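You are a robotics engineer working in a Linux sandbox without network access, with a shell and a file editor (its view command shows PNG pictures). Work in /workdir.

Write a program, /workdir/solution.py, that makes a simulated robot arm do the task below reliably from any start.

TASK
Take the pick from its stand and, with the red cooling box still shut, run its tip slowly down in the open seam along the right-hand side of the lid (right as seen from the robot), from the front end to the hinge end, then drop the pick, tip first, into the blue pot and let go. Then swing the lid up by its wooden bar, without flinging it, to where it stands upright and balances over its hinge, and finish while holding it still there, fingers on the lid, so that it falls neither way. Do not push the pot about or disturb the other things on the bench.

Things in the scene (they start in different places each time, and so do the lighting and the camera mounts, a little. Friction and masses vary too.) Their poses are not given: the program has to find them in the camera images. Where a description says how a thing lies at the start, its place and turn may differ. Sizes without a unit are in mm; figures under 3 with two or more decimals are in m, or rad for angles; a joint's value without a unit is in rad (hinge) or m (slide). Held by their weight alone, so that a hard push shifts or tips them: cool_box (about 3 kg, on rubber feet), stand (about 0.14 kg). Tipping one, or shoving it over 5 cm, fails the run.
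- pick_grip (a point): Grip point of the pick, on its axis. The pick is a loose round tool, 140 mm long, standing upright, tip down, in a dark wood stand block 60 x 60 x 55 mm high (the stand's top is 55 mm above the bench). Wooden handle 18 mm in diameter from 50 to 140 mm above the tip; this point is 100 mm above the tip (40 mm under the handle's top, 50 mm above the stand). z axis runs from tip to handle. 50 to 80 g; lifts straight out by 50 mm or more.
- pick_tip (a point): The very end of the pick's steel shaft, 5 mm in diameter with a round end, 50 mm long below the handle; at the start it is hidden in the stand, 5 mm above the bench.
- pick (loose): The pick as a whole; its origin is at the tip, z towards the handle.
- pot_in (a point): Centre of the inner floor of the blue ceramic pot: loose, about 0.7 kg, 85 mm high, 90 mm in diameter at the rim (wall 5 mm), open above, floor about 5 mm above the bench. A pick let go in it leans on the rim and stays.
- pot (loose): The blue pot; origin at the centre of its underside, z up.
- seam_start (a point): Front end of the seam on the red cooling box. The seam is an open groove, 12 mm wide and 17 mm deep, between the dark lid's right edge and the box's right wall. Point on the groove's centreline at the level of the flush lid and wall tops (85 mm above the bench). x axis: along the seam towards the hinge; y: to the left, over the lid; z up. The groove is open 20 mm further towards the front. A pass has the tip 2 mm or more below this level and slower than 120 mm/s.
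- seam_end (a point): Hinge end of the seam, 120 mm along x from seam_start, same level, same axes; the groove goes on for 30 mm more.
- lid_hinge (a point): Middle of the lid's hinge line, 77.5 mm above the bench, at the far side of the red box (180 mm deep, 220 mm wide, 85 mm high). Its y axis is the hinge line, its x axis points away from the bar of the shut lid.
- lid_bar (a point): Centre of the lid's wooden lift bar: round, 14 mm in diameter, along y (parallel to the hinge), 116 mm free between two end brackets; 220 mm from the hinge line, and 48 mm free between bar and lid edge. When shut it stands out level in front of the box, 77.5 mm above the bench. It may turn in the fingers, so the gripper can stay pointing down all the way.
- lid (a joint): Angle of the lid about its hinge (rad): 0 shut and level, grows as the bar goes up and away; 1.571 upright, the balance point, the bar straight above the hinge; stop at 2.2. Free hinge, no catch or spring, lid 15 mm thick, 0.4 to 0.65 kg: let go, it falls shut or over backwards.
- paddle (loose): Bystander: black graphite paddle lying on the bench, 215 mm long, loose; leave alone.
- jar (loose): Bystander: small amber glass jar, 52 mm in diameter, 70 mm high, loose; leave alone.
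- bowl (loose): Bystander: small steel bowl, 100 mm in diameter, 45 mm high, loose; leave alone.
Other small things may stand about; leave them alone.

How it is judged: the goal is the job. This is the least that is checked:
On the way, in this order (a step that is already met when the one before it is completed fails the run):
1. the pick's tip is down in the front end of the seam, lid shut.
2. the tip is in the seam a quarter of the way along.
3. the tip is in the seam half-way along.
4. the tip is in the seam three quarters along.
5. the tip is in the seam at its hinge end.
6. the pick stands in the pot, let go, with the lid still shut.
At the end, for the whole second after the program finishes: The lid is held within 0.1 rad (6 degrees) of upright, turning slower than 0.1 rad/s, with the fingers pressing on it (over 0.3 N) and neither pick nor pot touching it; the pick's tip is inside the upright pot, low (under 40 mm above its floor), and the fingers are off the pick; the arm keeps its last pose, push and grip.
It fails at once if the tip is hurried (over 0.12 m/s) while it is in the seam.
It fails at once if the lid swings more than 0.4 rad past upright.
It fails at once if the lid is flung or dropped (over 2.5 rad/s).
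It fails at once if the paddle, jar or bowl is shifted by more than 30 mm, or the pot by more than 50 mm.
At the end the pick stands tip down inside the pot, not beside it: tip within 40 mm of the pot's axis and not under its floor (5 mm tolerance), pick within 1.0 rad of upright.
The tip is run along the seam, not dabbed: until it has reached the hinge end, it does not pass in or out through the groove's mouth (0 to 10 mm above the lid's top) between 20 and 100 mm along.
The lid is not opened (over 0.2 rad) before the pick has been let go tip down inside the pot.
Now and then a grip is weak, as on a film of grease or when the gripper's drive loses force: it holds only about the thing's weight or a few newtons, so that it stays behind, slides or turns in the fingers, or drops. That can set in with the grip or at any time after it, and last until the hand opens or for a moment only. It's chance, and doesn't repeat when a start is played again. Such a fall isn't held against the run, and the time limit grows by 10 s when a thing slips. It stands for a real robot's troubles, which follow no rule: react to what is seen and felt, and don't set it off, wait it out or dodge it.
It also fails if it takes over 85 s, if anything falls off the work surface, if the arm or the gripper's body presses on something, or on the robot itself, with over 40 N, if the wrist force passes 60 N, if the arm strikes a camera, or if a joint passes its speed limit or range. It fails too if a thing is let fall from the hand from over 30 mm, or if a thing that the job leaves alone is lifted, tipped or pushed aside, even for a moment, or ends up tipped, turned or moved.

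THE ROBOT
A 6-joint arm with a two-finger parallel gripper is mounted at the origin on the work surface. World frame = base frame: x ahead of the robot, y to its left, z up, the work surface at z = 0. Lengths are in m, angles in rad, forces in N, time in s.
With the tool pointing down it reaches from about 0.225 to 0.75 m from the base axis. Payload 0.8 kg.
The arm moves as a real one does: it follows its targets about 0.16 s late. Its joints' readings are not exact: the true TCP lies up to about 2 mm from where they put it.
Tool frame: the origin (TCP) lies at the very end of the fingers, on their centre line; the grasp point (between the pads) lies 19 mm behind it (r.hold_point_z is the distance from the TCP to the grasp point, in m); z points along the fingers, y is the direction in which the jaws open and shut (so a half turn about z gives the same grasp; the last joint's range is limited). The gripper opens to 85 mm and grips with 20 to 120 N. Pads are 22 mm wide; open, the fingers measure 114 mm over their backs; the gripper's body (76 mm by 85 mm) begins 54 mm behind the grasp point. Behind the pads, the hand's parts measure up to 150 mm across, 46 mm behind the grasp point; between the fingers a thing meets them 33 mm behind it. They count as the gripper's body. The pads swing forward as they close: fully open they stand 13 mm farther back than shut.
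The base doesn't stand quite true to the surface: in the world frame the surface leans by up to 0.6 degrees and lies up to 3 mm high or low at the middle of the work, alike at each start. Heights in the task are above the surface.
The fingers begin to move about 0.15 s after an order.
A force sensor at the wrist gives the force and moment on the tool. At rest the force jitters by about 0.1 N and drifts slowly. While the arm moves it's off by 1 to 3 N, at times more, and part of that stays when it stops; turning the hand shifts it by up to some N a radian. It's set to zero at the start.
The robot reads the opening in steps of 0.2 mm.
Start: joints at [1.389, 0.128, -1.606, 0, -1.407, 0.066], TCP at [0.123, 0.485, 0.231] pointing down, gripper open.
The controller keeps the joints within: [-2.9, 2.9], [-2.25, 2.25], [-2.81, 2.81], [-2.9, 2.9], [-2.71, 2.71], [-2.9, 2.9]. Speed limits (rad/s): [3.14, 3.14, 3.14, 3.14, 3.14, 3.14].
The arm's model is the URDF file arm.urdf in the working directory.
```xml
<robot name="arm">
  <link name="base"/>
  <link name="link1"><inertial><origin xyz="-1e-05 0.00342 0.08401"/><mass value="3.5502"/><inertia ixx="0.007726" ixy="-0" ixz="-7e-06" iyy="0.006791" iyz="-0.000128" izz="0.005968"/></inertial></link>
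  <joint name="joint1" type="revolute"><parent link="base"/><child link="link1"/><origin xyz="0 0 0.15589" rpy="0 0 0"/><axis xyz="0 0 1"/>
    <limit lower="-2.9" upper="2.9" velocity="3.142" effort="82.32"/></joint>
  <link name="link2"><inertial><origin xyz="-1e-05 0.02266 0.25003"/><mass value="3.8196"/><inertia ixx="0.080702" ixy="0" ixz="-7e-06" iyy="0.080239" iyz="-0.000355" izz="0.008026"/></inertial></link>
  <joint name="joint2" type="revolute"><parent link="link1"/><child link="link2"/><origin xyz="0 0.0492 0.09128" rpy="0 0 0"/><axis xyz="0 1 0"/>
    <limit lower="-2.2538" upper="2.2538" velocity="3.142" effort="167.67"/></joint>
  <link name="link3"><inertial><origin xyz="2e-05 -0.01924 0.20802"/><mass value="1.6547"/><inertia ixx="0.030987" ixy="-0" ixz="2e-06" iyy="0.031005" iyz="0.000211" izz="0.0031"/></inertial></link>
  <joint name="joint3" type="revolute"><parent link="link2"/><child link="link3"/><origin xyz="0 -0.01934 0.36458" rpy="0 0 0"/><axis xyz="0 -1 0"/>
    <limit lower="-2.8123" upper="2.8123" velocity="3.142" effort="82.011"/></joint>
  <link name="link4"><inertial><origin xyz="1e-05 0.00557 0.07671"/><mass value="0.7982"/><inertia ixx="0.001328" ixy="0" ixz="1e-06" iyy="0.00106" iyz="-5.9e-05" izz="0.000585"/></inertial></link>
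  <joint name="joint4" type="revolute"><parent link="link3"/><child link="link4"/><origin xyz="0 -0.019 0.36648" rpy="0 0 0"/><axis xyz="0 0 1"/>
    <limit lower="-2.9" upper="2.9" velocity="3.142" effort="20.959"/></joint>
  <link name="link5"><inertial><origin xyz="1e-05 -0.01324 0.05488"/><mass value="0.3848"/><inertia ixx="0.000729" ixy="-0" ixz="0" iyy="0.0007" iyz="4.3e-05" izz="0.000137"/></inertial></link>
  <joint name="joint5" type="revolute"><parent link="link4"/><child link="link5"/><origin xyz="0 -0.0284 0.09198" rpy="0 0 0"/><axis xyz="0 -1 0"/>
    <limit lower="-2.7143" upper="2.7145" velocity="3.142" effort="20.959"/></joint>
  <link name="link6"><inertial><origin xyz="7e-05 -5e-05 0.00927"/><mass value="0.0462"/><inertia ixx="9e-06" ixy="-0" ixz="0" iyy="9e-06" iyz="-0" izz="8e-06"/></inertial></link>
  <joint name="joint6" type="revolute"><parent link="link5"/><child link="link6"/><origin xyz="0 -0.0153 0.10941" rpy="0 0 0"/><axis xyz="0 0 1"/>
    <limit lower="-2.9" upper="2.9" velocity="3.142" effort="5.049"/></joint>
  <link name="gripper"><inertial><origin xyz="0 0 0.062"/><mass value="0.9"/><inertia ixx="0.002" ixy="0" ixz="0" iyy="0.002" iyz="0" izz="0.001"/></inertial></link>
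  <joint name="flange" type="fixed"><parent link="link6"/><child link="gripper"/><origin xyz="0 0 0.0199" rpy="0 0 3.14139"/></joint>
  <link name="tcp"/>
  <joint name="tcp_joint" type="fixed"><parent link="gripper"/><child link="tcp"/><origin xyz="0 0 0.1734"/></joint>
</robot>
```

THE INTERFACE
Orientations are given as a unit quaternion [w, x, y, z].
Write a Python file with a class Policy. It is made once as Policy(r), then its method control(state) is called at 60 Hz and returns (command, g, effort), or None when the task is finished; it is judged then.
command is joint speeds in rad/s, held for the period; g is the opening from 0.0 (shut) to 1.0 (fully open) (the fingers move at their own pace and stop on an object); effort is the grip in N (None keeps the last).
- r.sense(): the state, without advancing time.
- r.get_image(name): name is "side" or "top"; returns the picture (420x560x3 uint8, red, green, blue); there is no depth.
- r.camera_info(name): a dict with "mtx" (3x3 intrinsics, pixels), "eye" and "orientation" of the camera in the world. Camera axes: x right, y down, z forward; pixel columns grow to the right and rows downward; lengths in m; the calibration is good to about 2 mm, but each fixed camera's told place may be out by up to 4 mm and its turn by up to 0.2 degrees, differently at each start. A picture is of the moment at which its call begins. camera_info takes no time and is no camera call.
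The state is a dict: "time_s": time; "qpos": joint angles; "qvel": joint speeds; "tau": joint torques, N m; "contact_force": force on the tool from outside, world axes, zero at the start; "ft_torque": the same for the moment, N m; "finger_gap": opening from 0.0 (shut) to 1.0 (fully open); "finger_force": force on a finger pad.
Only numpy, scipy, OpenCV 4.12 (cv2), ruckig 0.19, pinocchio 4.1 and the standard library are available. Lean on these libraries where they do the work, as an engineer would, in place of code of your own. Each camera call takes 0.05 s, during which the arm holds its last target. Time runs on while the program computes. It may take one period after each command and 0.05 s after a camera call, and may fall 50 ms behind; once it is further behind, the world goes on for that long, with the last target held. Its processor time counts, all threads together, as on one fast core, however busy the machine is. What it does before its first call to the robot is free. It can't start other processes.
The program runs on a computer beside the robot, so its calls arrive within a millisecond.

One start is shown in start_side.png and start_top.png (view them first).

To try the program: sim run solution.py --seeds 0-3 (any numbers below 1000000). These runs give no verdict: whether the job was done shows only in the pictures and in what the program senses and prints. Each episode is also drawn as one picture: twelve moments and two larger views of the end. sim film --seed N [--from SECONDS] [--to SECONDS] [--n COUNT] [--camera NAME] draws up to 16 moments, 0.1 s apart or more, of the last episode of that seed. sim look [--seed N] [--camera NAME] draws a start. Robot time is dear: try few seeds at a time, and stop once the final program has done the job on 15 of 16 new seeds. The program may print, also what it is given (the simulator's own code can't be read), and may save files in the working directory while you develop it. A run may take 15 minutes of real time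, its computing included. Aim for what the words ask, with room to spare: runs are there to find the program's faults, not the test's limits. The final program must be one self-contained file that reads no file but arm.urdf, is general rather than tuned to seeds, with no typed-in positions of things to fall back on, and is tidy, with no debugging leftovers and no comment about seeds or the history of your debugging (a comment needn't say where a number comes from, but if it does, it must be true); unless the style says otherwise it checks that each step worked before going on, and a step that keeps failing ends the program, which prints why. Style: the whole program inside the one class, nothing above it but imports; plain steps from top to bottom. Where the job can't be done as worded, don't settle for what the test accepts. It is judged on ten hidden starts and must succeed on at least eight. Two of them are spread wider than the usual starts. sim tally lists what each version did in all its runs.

```bash
cd /workdir; ls -la; sim --help; cat arm.urdf | head -5; nproc
```

View /workdir/start_side.png

View /workdir/start_top.png

```text
total 676
drwxr-xr-x  3 agent agent   4096 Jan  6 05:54 .
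drwxr-xr-x 23 root  root    4096 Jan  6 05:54 ..
-rw-r--r--  1 agent agent   3029 Jan  1  1970 arm.urdf
drwxr-xr-x  2 agent agent   4096 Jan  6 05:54 pics
-rw-r--r--  1 agent agent 349992 Jan  1  1970 start_side.png
-rw-r--r--  1 agent agent 322520 Jan  1  1970 start_top.png
usage: sim [-h] {run,look,film,tally} ...

positional arguments:
  {run,look,film,tally}

options:
  -h, --help            show this help message and exit
<robot name="arm">
  <link name="base"/>
  <link name="link1"><inertial><origin xyz="-1e-05 0.00342 0.08401"/><mass value="3.5502"/><inertia ixx="0.007726" ixy="-0" ixz="-7e-06" iyy="0.006791" iyz="-0.000128" izz="0.005968"/></inertial></link>
  <joint name="joint1" type="revolute"><parent link="base"/><child link="link1"/><origin xyz="0 0 0.15589" rpy="0 0 0"/><axis xyz="0 0 1"/>
    <limit lower="-2.9" upper="2.9" velocity="3.142" effort="82.32"/></joint>
4
```

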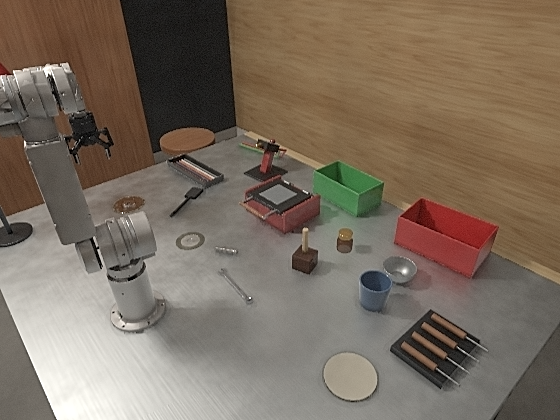

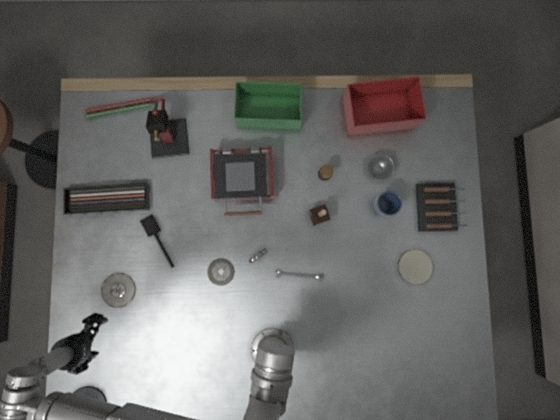

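```bash
cd /workdir; for c in run look film tally; do sim $c --help; done; ls pics; python3 -c "
import cv2
for n,(x,y) in dict(top=(190,120),side=(225,150)).items():
    im=cv2.imread(f'start_{n}.png'); cv2.imwrite(f'z_{n}.png',cv2.resize(im[y:y+170,x:x+230],None,fx=5,fy=5,interpolation=cv2.INTER_CUBIC))
"; python3 -c "import matplotlib; print(matplotlib.__version__)"; pip list 2>/dev/null
```

View /workdir/z_top.png

View /workdir/z_side.png

```text
usage: sim run [-h] [--seeds SEEDS] [--film] program

positional arguments:
  program

options:
  -h, --help     show this help message and exit
  --seeds SEEDS
  --film
usage: sim look [-h] [--seed SEED] [--camera CAMERA]

options:
  -h, --help       show this help message and exit
  --seed SEED
  --camera CAMERA
usage: sim film [-h] [--seed SEED] [--from START] [--to STOP] [--n N]
                [--camera CAMERA]

options:
  -h, --help       show this help message and exit
  --seed SEED
  --from START
  --to STOP
  --n N
  --camera CAMERA
usage: sim tally [-h] [program]

positional arguments:
  program

options:
  -h, --help  show this help message and exit
Traceback (most recent call last):
  File "<string>", line 1, in <module>
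    import matplotlib; print(matplotlib.__version__)
    ^^^^^^^^^^^^^^^^^
ModuleNotFoundError: No module named 'matplotlib'
```

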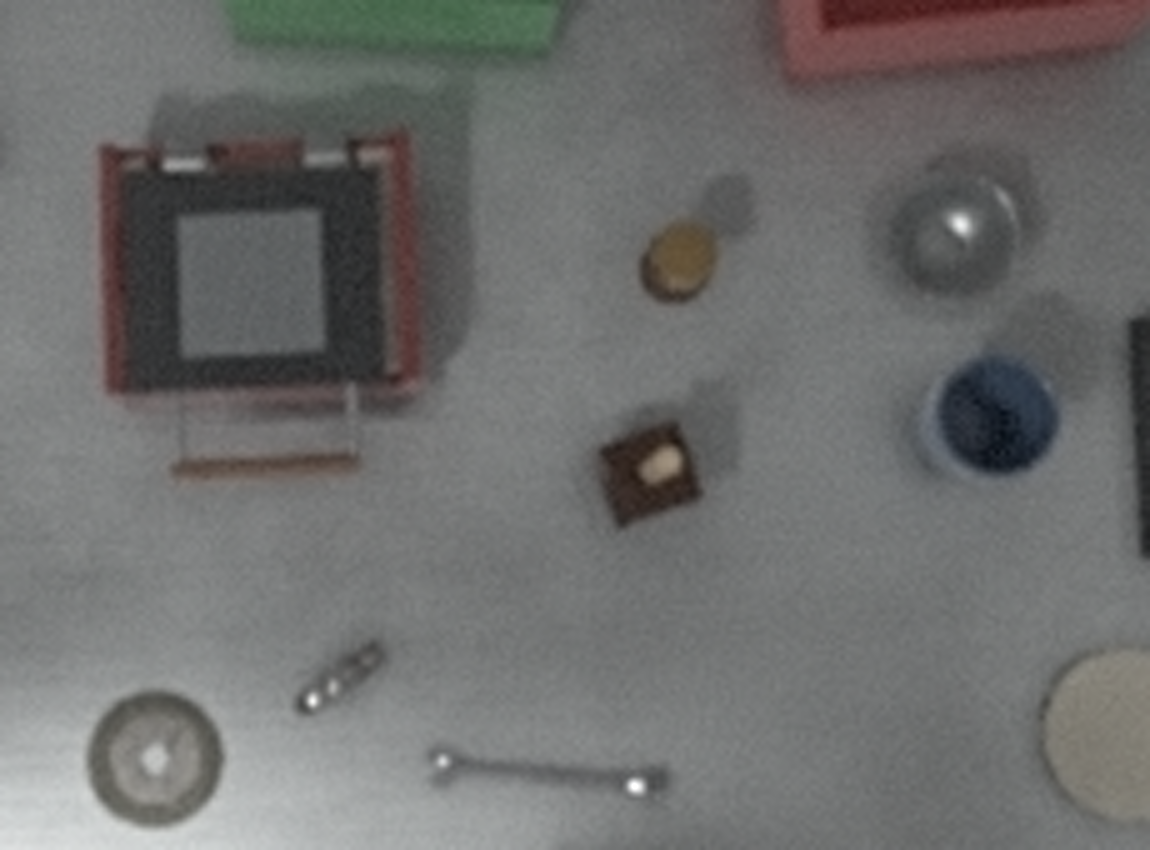

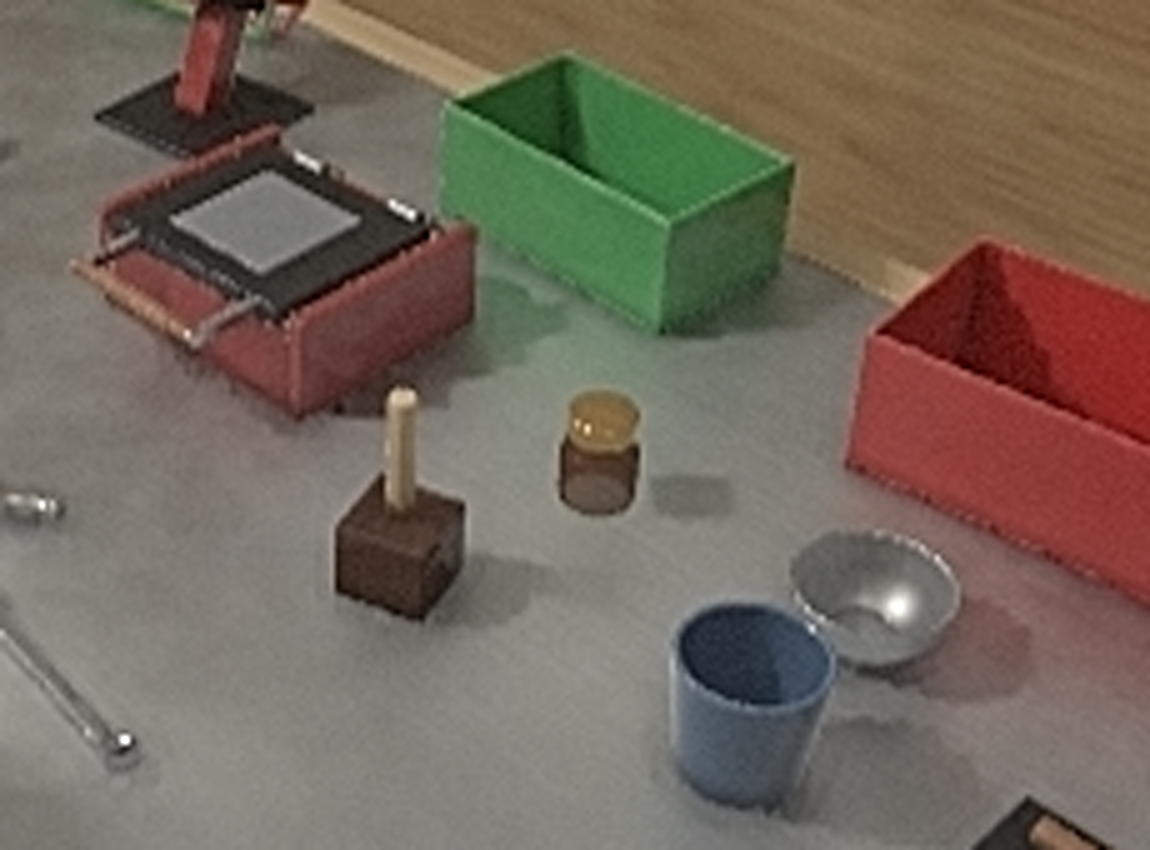

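```bash
cd /workdir; mkdir -p data; cat > cap.py <<'E'
import numpy as np, pickle, time, os
class Policy:
    def __init__(s, r):
        d={}
        for n in ('top','side'):
            d[n]=[r.get_image(n) for _ in range(6)]
            d[n+'_info']=r.camera_info(n)
        d['state']=r.sense()
        print(d['top_info'],d['side_info'],d['state'],r.hold_point_z,[a for a in dir(r) if a[0]!='_'])
        pickle.dump(d,open(f'/workdir/data/c_{time.time_ns()}.pkl','wb'))
    def control(s,st): return None
E
time sim run cap.py --seeds 0-1; ls data pics; sim look --seed 5; sim tally
```

```text
seed 0: ran (1.9 s)
  peaks (forces smoothed over 0.04 s; joint_speed as a share of its limit): {'wrist_N': 0.03, 'joint_speed': 0.0}
  printed:
    {'mtx': array([[332.22398772,   0.        , 281.59640122],
           [  0.        , 332.22398772, 208.16713065],
           [  0.        ,   0.        ,   1.        ]]), 'eye': array([ 0.36601861, -0.04316824,  1.23679627]), 'orientation': array([-0.04436192,  0.71012049, -0.70148749,  0.04094144])} {'mtx': array([[403.60082137,   0.        , 279.46704834],
           [  0.        , 403.60082137, 213.84362294],
           [  0.        ,   0.        ,   1.        ]]), 'eye': array([-0.20220252, -0.86252146,  0.88129409]), 'orientation': array([-0.42576468,  0.83362914, -0.31572209,  0.15526255])} {'time_s': 0.6, 'qpos': array([ 1.38869564e+00,  1.28200558e-01, -1.60731215e+00,  1.34747013e-04,
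           -1.40699007e+00,  6.59017068e-02]), 'qvel': array([ 4.68582313e-04,  1.87279719e-04, -9.24799475e-04, -6.57548343e-04,
            1.05960892e-03,  3.83470876e-06]), 'tau': array([ 6.58706600e-02, -1.78764699e+01,  1.26949667e+01, -5.06302155e-01,
           -4.84504623e-03,  2.19611527e-04]), 'contact_force': array([-0.0281202 , -0.12060012,  0.05474278]), 'ft_torque': array([ 0.0021245 ,  0.00259509, -0.0024093 ]), 'finger_force': 0.0, 'finger_gap': 1.0003278688524588} 0.0187 ['PlanningError', 'camera_info', 'get_image', 'hold_point_z', 'sense']
seed 1: ran (1.9 s)
  peaks (forces smoothed over 0.04 s; joint_speed as a share of its limit): {'wrist_N': 0.03, 'joint_speed': 0.0}
  printed:
    {'mtx': array([[332.22398772,   0.        , 281.59640122],
           [  0.        , 332.22398772, 208.16713065],
           [  0.        ,   0.        ,   1.        ]]), 'eye': array([ 0.36791784, -0.02318044,  1.22036033]), 'orientation': array([-0.03605667,  0.71115031, -0.7002056 ,  0.05174236])} {'mtx': array([[403.60082137,   0.        , 279.46704834],
           [  0.        , 403.60082137, 213.84362294],
           [  0.        ,   0.        ,   1.        ]]), 'eye': array([-0.18576251, -0.86486094,  0.87693266]), 'orientation': array([-0.42902083,  0.8380719 , -0.30114263,  0.15129355])} {'time_s': 0.6, 'qpos': array([ 1.38869404e+00,  1.28202457e-01, -1.60731064e+00,  1.38230240e-04,
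           -1.40699166e+00,  6.58984061e-02]), 'qvel': array([-0.00028678,  0.00074456,  0.00098147, -0.00017713,  0.00113614,
            0.0005907 ]), 'tau': array([ 6.37219461e-02, -1.78865337e+01,  1.27002112e+01, -5.08232085e-01,
           -7.07689842e-03, -7.42302661e-03]), 'contact_force': array([-0.00618044, -0.08067845,  0.08998002]), 'ft_torque': array([0.00498766, 0.00639793, 0.00304363]), 'finger_force': 0.0, 'finger_gap': 1.0003278688524588} 0.0187 ['PlanningError', 'camera_info', 'get_image', 'hold_point_z', 'sense']
2 run
data:
c_1799214898967399960.pkl
c_1799214898984059242.pkl

pics:
picture: /workdir/pics/look_1.png
version 1, cap.py: 2 runs, on seeds 0-1; peak wrist force 0 N, highest fall 0 mm, largest shift of a thing to be left alone 0 mm
The program as it stands hasn't run.

real	0m13.463s
user	0m0.078s
sys	0m0.009s
```

```bash
cd /workdir; sim run cap.py --seeds 2-23 | grep -c ran; cat > common.py <<'E'
import numpy as np, pickle, glob, cv2
from scipy.spatial.transform import Rotation as Rot
def load(): return [pickle.load(open(f,'rb')) for f in sorted(glob.glob('/workdir/data/c_*.pkl'))]
def cam(i):
    q=i['orientation']; return i['mtx'],Rot.from_quat([*q[1:],q[0]]).as_matrix(),i['eye']
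def proj(c,P):
    K,R,e=c; p=(np.asarray(P)-e)@R@K.T; return p[...,:2]/p[...,2:]
def rect(c,im,z,x0,x1,y0,y1,res):
    X,Y=np.meshgrid(np.arange(x1,x0,-res),np.arange(y1,y0,-res),indexing='ij')
    uv=proj(c,np.dstack([X,Y,X*0+z])).astype(np.float32)
    return cv2.remap(im,uv[...,0],uv[...,1],cv2.INTER_CUBIC)
E
python3 -c "
from common import *
D=load();print(len(D))
for n,(x,y,w,h) in dict(top=(130,90,330,210),side=(150,140,330,210)).items():
  ims=[np.mean(d[n],0).astype(np.uint8)[y:y+h,x:x+w,::-1] for d in D]
  cv2.imwrite(f'm_{n}.png',cv2.resize(np.vstack([np.hstack(ims[i:i+4]) for i in range(0,24,4)]),None,fx=1.4,fy=1.4,interpolation=cv2.INTER_CUBIC))
print(np.std(np.array(D[0]['top'],float),0).mean())
"
```

View /workdir/m_top.png

View /workdir/m_side.png

View /workdir/pics/look_1.png

```text
22
24
2.507900415081328
```

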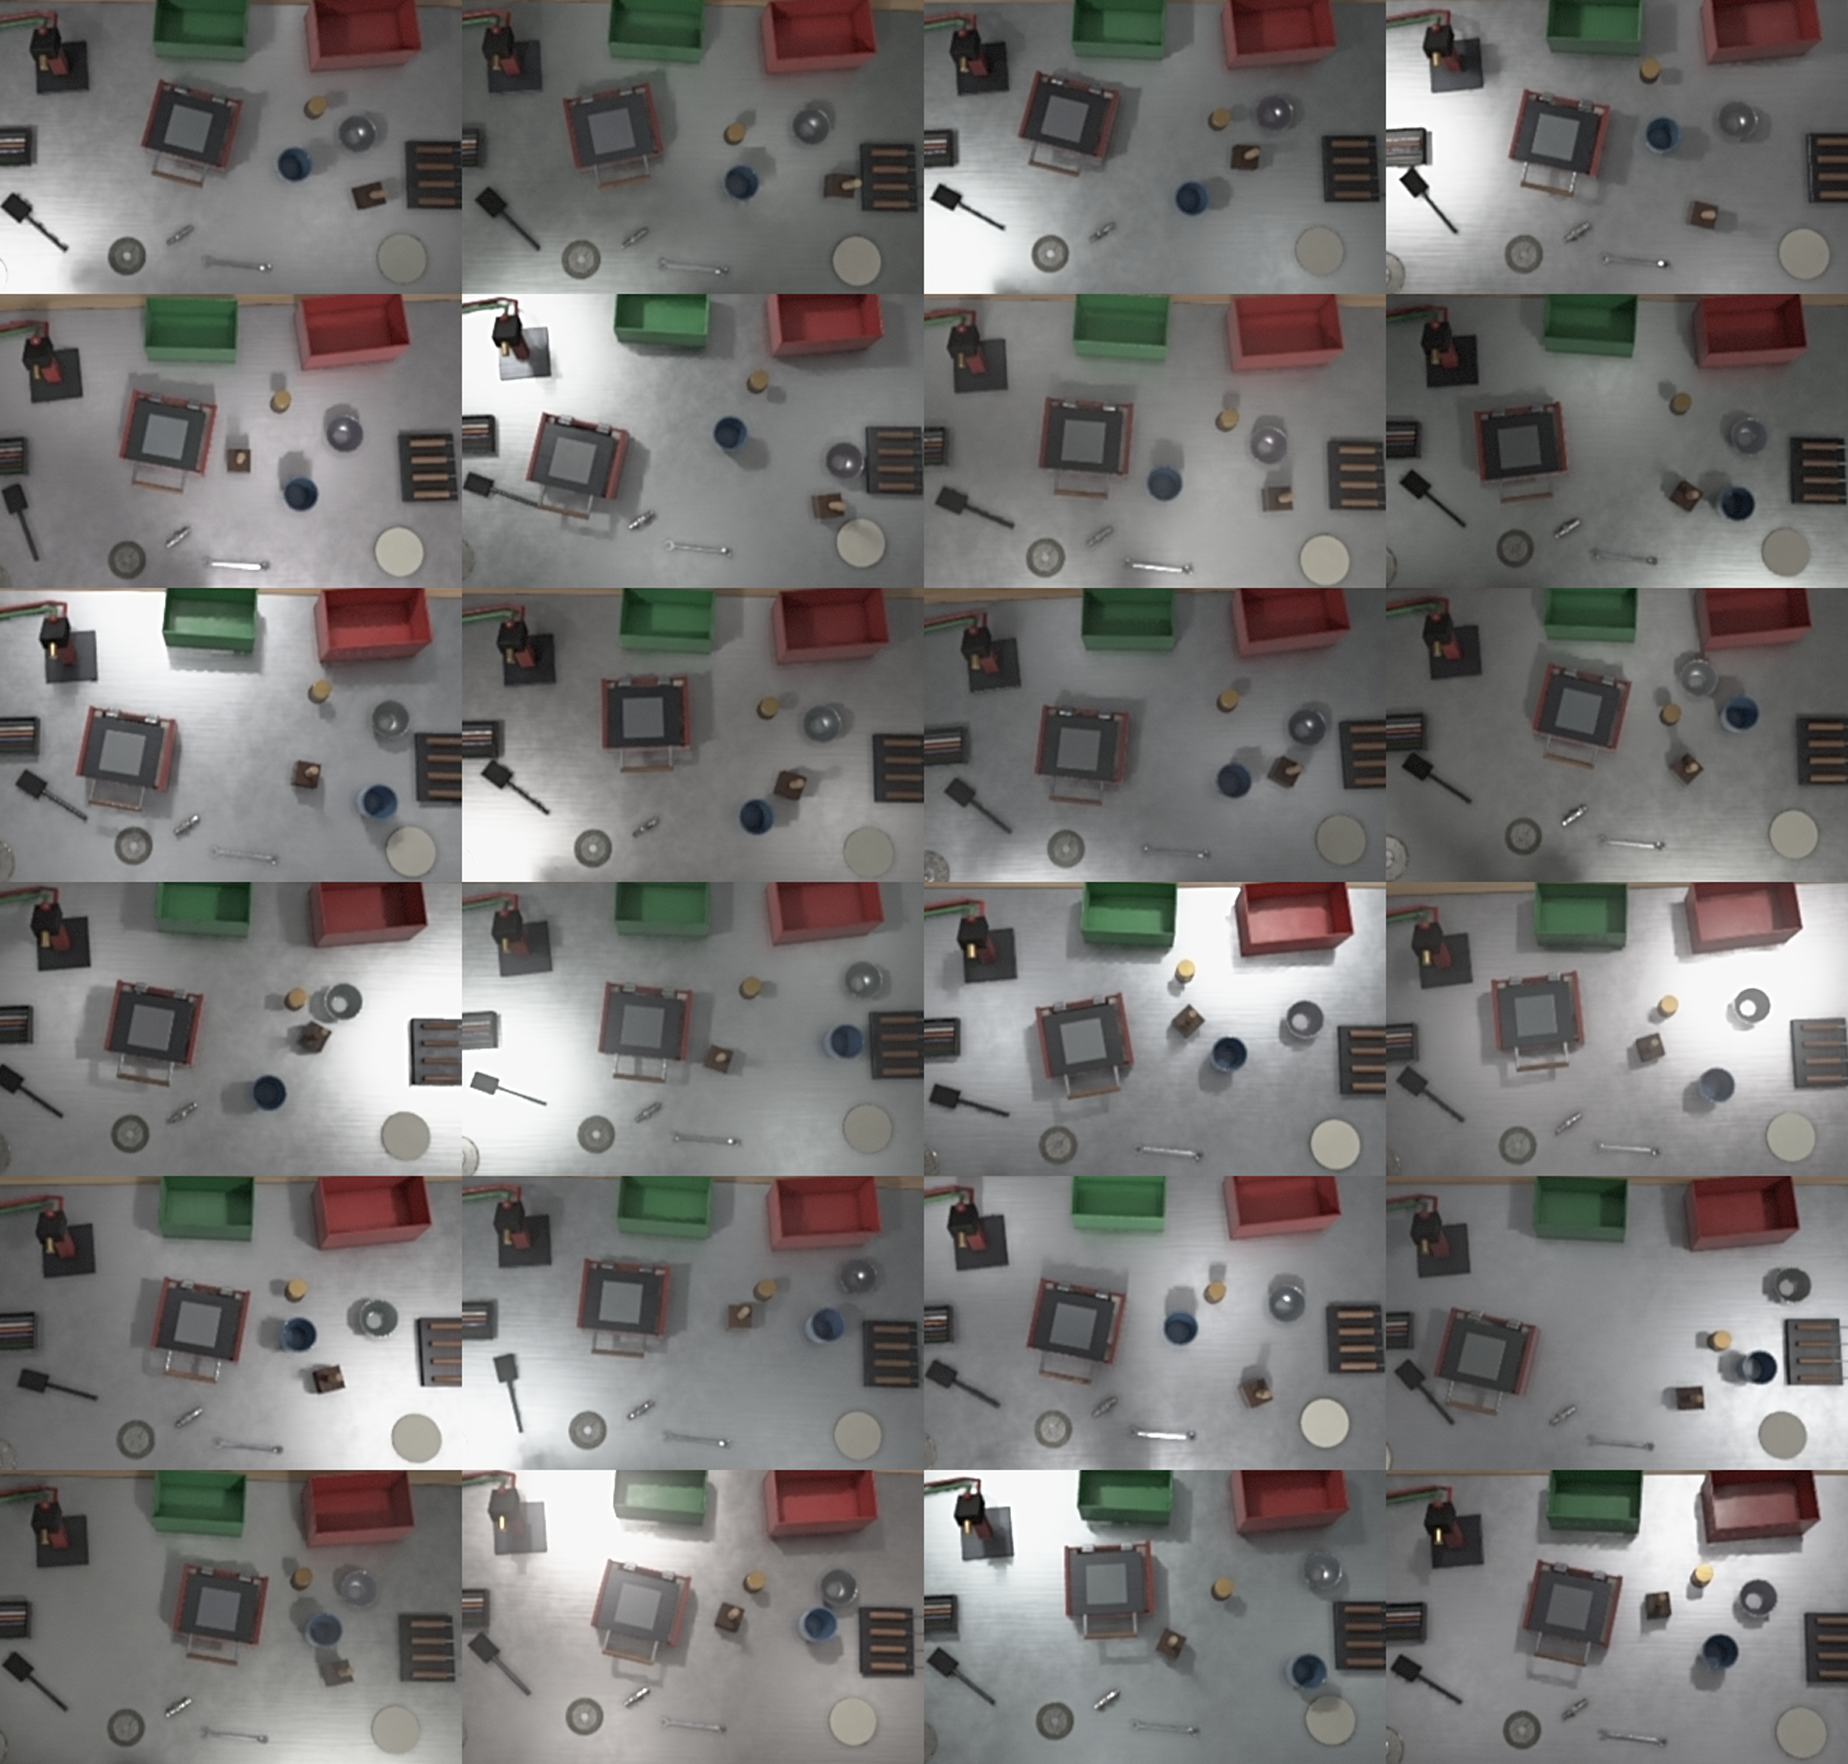

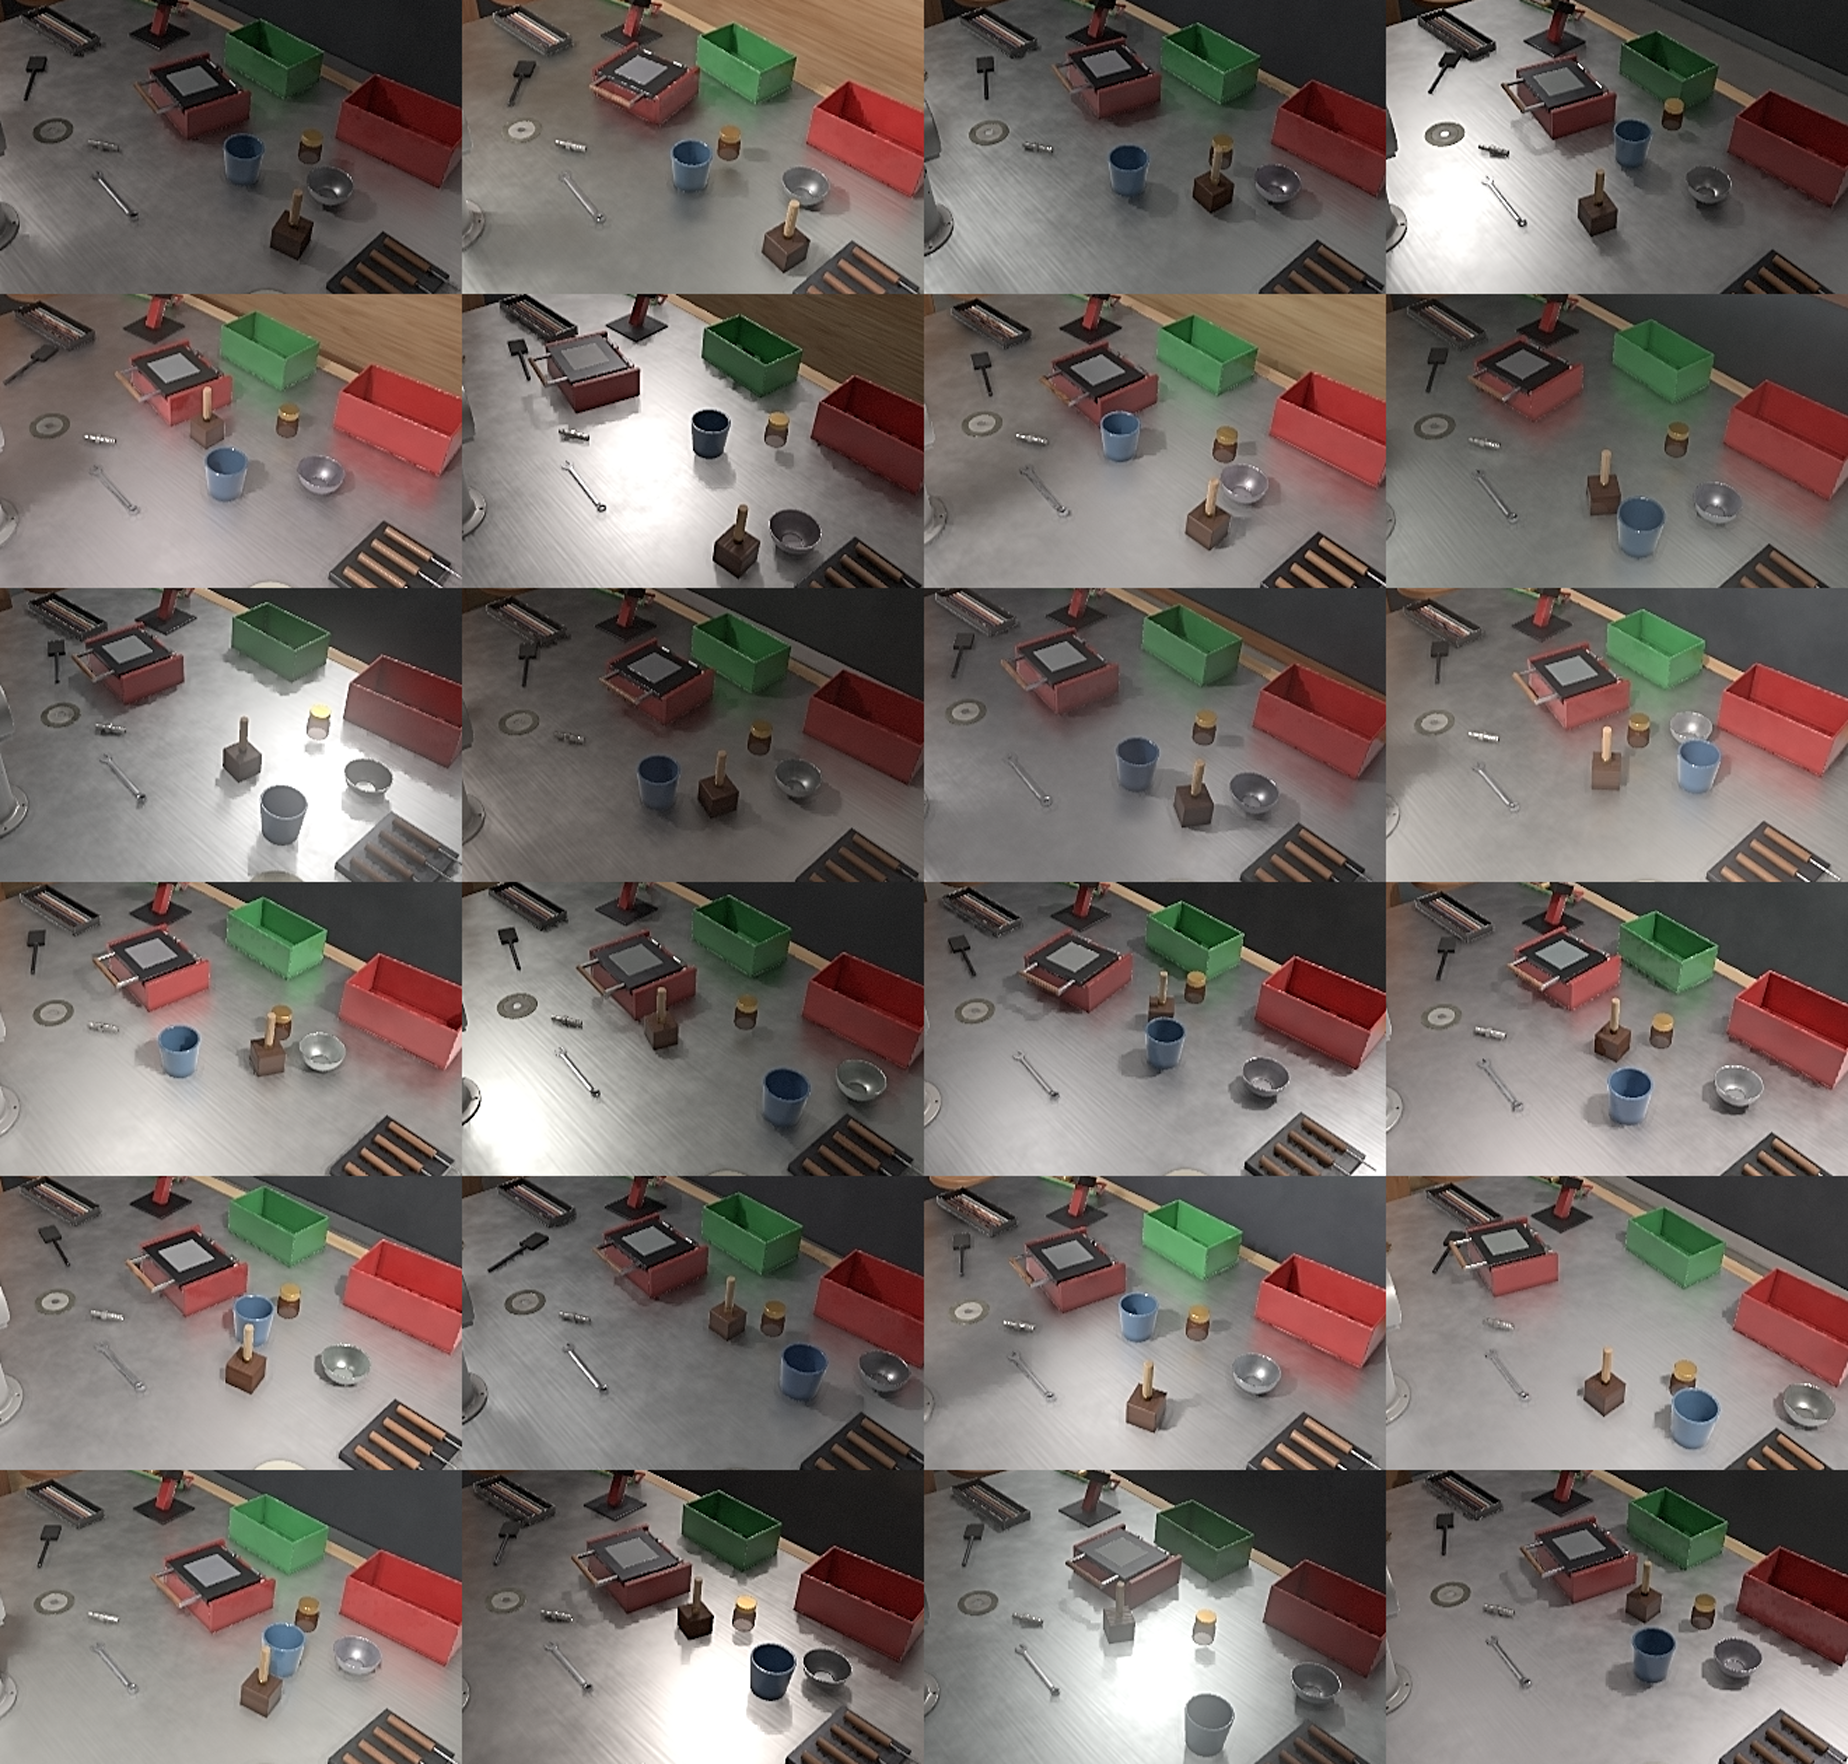

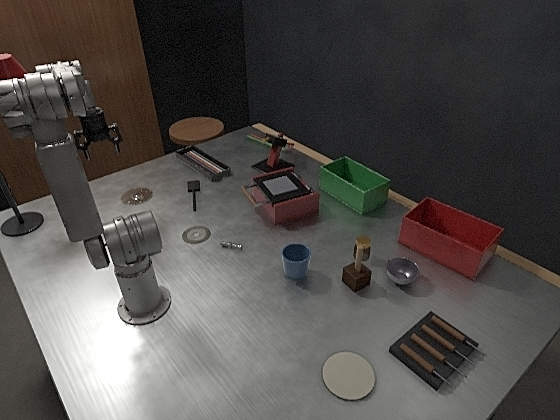

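```bash
cd /workdir; cat > t1.py <<'E'
from common import *
from scipy.optimize import minimize
D=load()
res=.004
def feat(im):
    im=im.astype(np.float32)+8
    return np.log(im.sum(2)), np.log(im[...,0]/(im[...,1]+im[...,2])*2)
outs=[];poses=[]
for d in D:
    c=cam(d['top_info']); im=np.mean(d['top'],0).astype(np.float32)
    L,Rd=feat(rect(c,im,.085,.2,.85,-.4,.5,res).clip(0))
    best=(-9,)
    g=np.arange(-30,31)*res
    for a in np.arange(-.7,.7,.03):
        X,Y=np.meshgrid(-g,-g,indexing='ij'); u=X*np.cos(a)+Y*np.sin(a); v=-X*np.sin(a)+Y*np.cos(a)
        t=((abs(u)<.05)&(abs(v)<.05)).astype(np.float32); m=((abs(u)<.07)&(abs(v)<.08)).astype(np.float32)
        s1=cv2.matchTemplate(L,t,cv2.TM_CCOEFF_NORMED,mask=m)
        t2=(abs(v+.005)>.098).astype(np.float32); m2=((abs(u)<.08)&(abs(v+.005)<.11)).astype(np.float32)
        s=np.nan_to_num(s1+cv2.matchTemplate(Rd,t2,cv2.TM_CCOEFF_NORMED,mask=m2))
        i,j=np.unravel_index(s.argmax(),s.shape)
        if s[i,j]>best[0]: best=(s[i,j],.85-(i+30)*res,.5-(j+30)*res,a)
    def samp(p,c,im,u,v,z=.085):
        P=np.dstack([p[0]+u*np.cos(p[2])-v*np.sin(p[2]),p[1]+u*np.sin(p[2])+v*np.cos(p[2]),u*0+z])
        uv=proj(c,P).astype(np.float32); return cv2.remap(im,uv[...,0],uv[...,1],cv2.INTER_CUBIC)
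    u,v=np.meshgrid(np.arange(-.065,.0651,.001),np.arange(-.065,.0651,.001))
    from scipy.special import expit
    def f(p,c,im):
        t=expit((p[3]-abs(u))/.0015)*expit((p[4]-abs(v))/.0015)
        return -np.corrcoef(t.ravel(),samp(p,c,im,u,v).ravel())[0,1]
    o=[]
    for n in('top','side'):
        cc=cam(d[n+'_info']); gi=np.mean(d[n],(0,3)).astype(np.float32)
        p0=np.r_[best[1:],.05,.05]
        r=minimize(f,p0,args=(cc,gi),method='Nelder-Mead',options=dict(initial_simplex=np.vstack([p0,p0+np.diag([.004,.004,.03,.002,.002])]),xatol=5e-5,fatol=1e-5))
        o.append(r.x)
    print(np.round(best,3),np.round(o[0],4),np.round(o[1]-o[0],4))
    U,V=np.meshgrid(np.arange(.12,-.17,-.00025),np.arange(.14,-.14,-.00025),indexing='ij')
    outs.append(samp(o[0],c,im,U,V)); poses.append(o)
A=np.mean(outs,0)
np.save('boxavg.npy',A); np.save('poses.npy',poses)
A=(A*1.5).clip(0,255).astype(np.uint8)[...,::-1].copy()
for k in range(0,1160,40): cv2.line(A,(0,k),(15,k),(0,255,255)); cv2.putText(A,str(120-k//4),(18,k+4),0,.4,(0,255,255))
for k in range(0,1120,40): cv2.line(A,(k,0),(k,15),(0,255,255)); cv2.putText(A,str(140-k//4),(k-12,28),0,.4,(0,255,255))
cv2.imwrite('avg.png',A)
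E
python3 t1.py
```

View /workdir/avg.png

```text
[ 1.738  0.602  0.024 -0.25 ] [ 0.6005  0.0264 -0.245   0.051   0.0507] [-0.0036 -0.0017 -0.0001  0.      0.0011]
[1.767 0.594 0.112 0.23 ] [0.5943 0.1106 0.2249 0.0503 0.0502] [ 0.0025 -0.0035 -0.0025  0.0021  0.0012]
[ 1.732  0.622  0.136 -0.25 ] [ 0.6223  0.1372 -0.2524  0.0509  0.0508] [0.0061 0.0115 0.0005 0.0009 0.0029]
[ 1.68   0.57   0.096 -0.19 ] [ 0.5704  0.0971 -0.2062  0.0506  0.051 ] [ 0.009   0.0088 -0.0011  0.0008  0.0013]
[ 1.752  0.586  0.072 -0.22 ] [ 0.5865  0.0713 -0.2138  0.0504  0.0504] [ 0.0009 -0.0001  0.0041  0.0005  0.0017]
[ 1.686  0.482  0.216 -0.19 ] [ 0.4832  0.2171 -0.2059  0.0505  0.0505] [ 0.0037  0.005   0.0041 -0.0011  0.0009]
[ 1.764  0.566  0.084 -0.07 ] [ 0.5659  0.0863 -0.0604  0.051   0.0507] [ 0.0063  0.0108 -0.002   0.0011  0.002 ]
[1.75  0.534 0.168 0.14 ] [0.5345 0.1687 0.1433 0.0507 0.0507] [0.0013 0.0005 0.0023 0.0008 0.0009]
[ 1.792  0.506  0.204 -0.13 ] [ 0.5078  0.2064 -0.1368  0.0509  0.0505] [0.0015 0.0097 0.0057 0.0007 0.0021]
[1.714 0.614 0.056 0.05 ] [0.6126 0.0578 0.0518 0.0508 0.0506] [-0.0089  0.0025 -0.002   0.0013  0.001 ]
[ 1.788  0.526  0.136 -0.13 ] [ 0.5255  0.1356 -0.1255  0.0509  0.0504] [0.0078 0.0103 0.0034 0.0008 0.0021]
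[ 1.758  0.594  0.032 -0.25 ] [ 0.5944  0.032  -0.2364  0.0504  0.0502] [0.0111 0.011  0.0012 0.0011 0.0023]
[ 1.708  0.542  0.132 -0.16 ] [ 0.5435  0.13   -0.1619  0.0505  0.051 ] [0.0015 0.004  0.0017 0.0007 0.0017]
[ 1.64   0.554  0.056 -0.1  ] [ 0.5541  0.058  -0.1173  0.0502  0.0507] [-0.0048 -0.0045 -0.0102  0.0006  0.0007]
[1.761 0.538 0.116 0.17 ] [0.539  0.1167 0.1809 0.0505 0.0505] [0.0016 0.0012 0.0024 0.0016 0.0014]
[1.796 0.606 0.12  0.08 ] [0.6066 0.1198 0.0811 0.0496 0.0504] [ 0.0022  0.0022 -0.006   0.0022  0.0018]
[ 1.736  0.558  0.02  -0.19 ] [ 0.5588  0.0186 -0.1803  0.0507  0.0506] [ 0.0085  0.0057 -0.0001  0.001   0.0021]
[ 1.727  0.602  0.104 -0.07 ] [ 0.5995  0.1052 -0.0673  0.0508  0.0505] [ 0.0095  0.0024 -0.0028  0.0012  0.0019]
[ 1.762  0.538  0.12  -0.22 ] [ 0.5402  0.1195 -0.2106  0.0507  0.0506] [ 0.0043  0.0093 -0.0028  0.0007  0.0022]
[ 1.776  0.486  0.248 -0.22 ] [ 0.4851  0.249  -0.2167  0.0505  0.051 ] [ 0.004   0.0072 -0.0026  0.001   0.0026]
[ 1.756  0.586 -0.056 -0.16 ] [ 0.5858 -0.0552 -0.1492  0.0506  0.0503] [0.0003 0.0044 0.0011 0.0008 0.0016]
[ 1.496  0.57   0.052 -0.19 ] [ 0.5697  0.0529 -0.1991  0.0504  0.05  ] [-0.0066 -0.0058 -0.0079  0.0003  0.0025]
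[1.667 0.618 0.044 0.05 ] [0.6197 0.0463 0.0431 0.0501 0.0499] [ 0.009   0.0073  0.0071 -0.      0.0007]
[ 1.768  0.59   0.056 -0.19 ] [ 0.5882  0.0574 -0.1961  0.0503  0.0503] [-0.0044  0.0045  0.0033  0.0009  0.0026]
```

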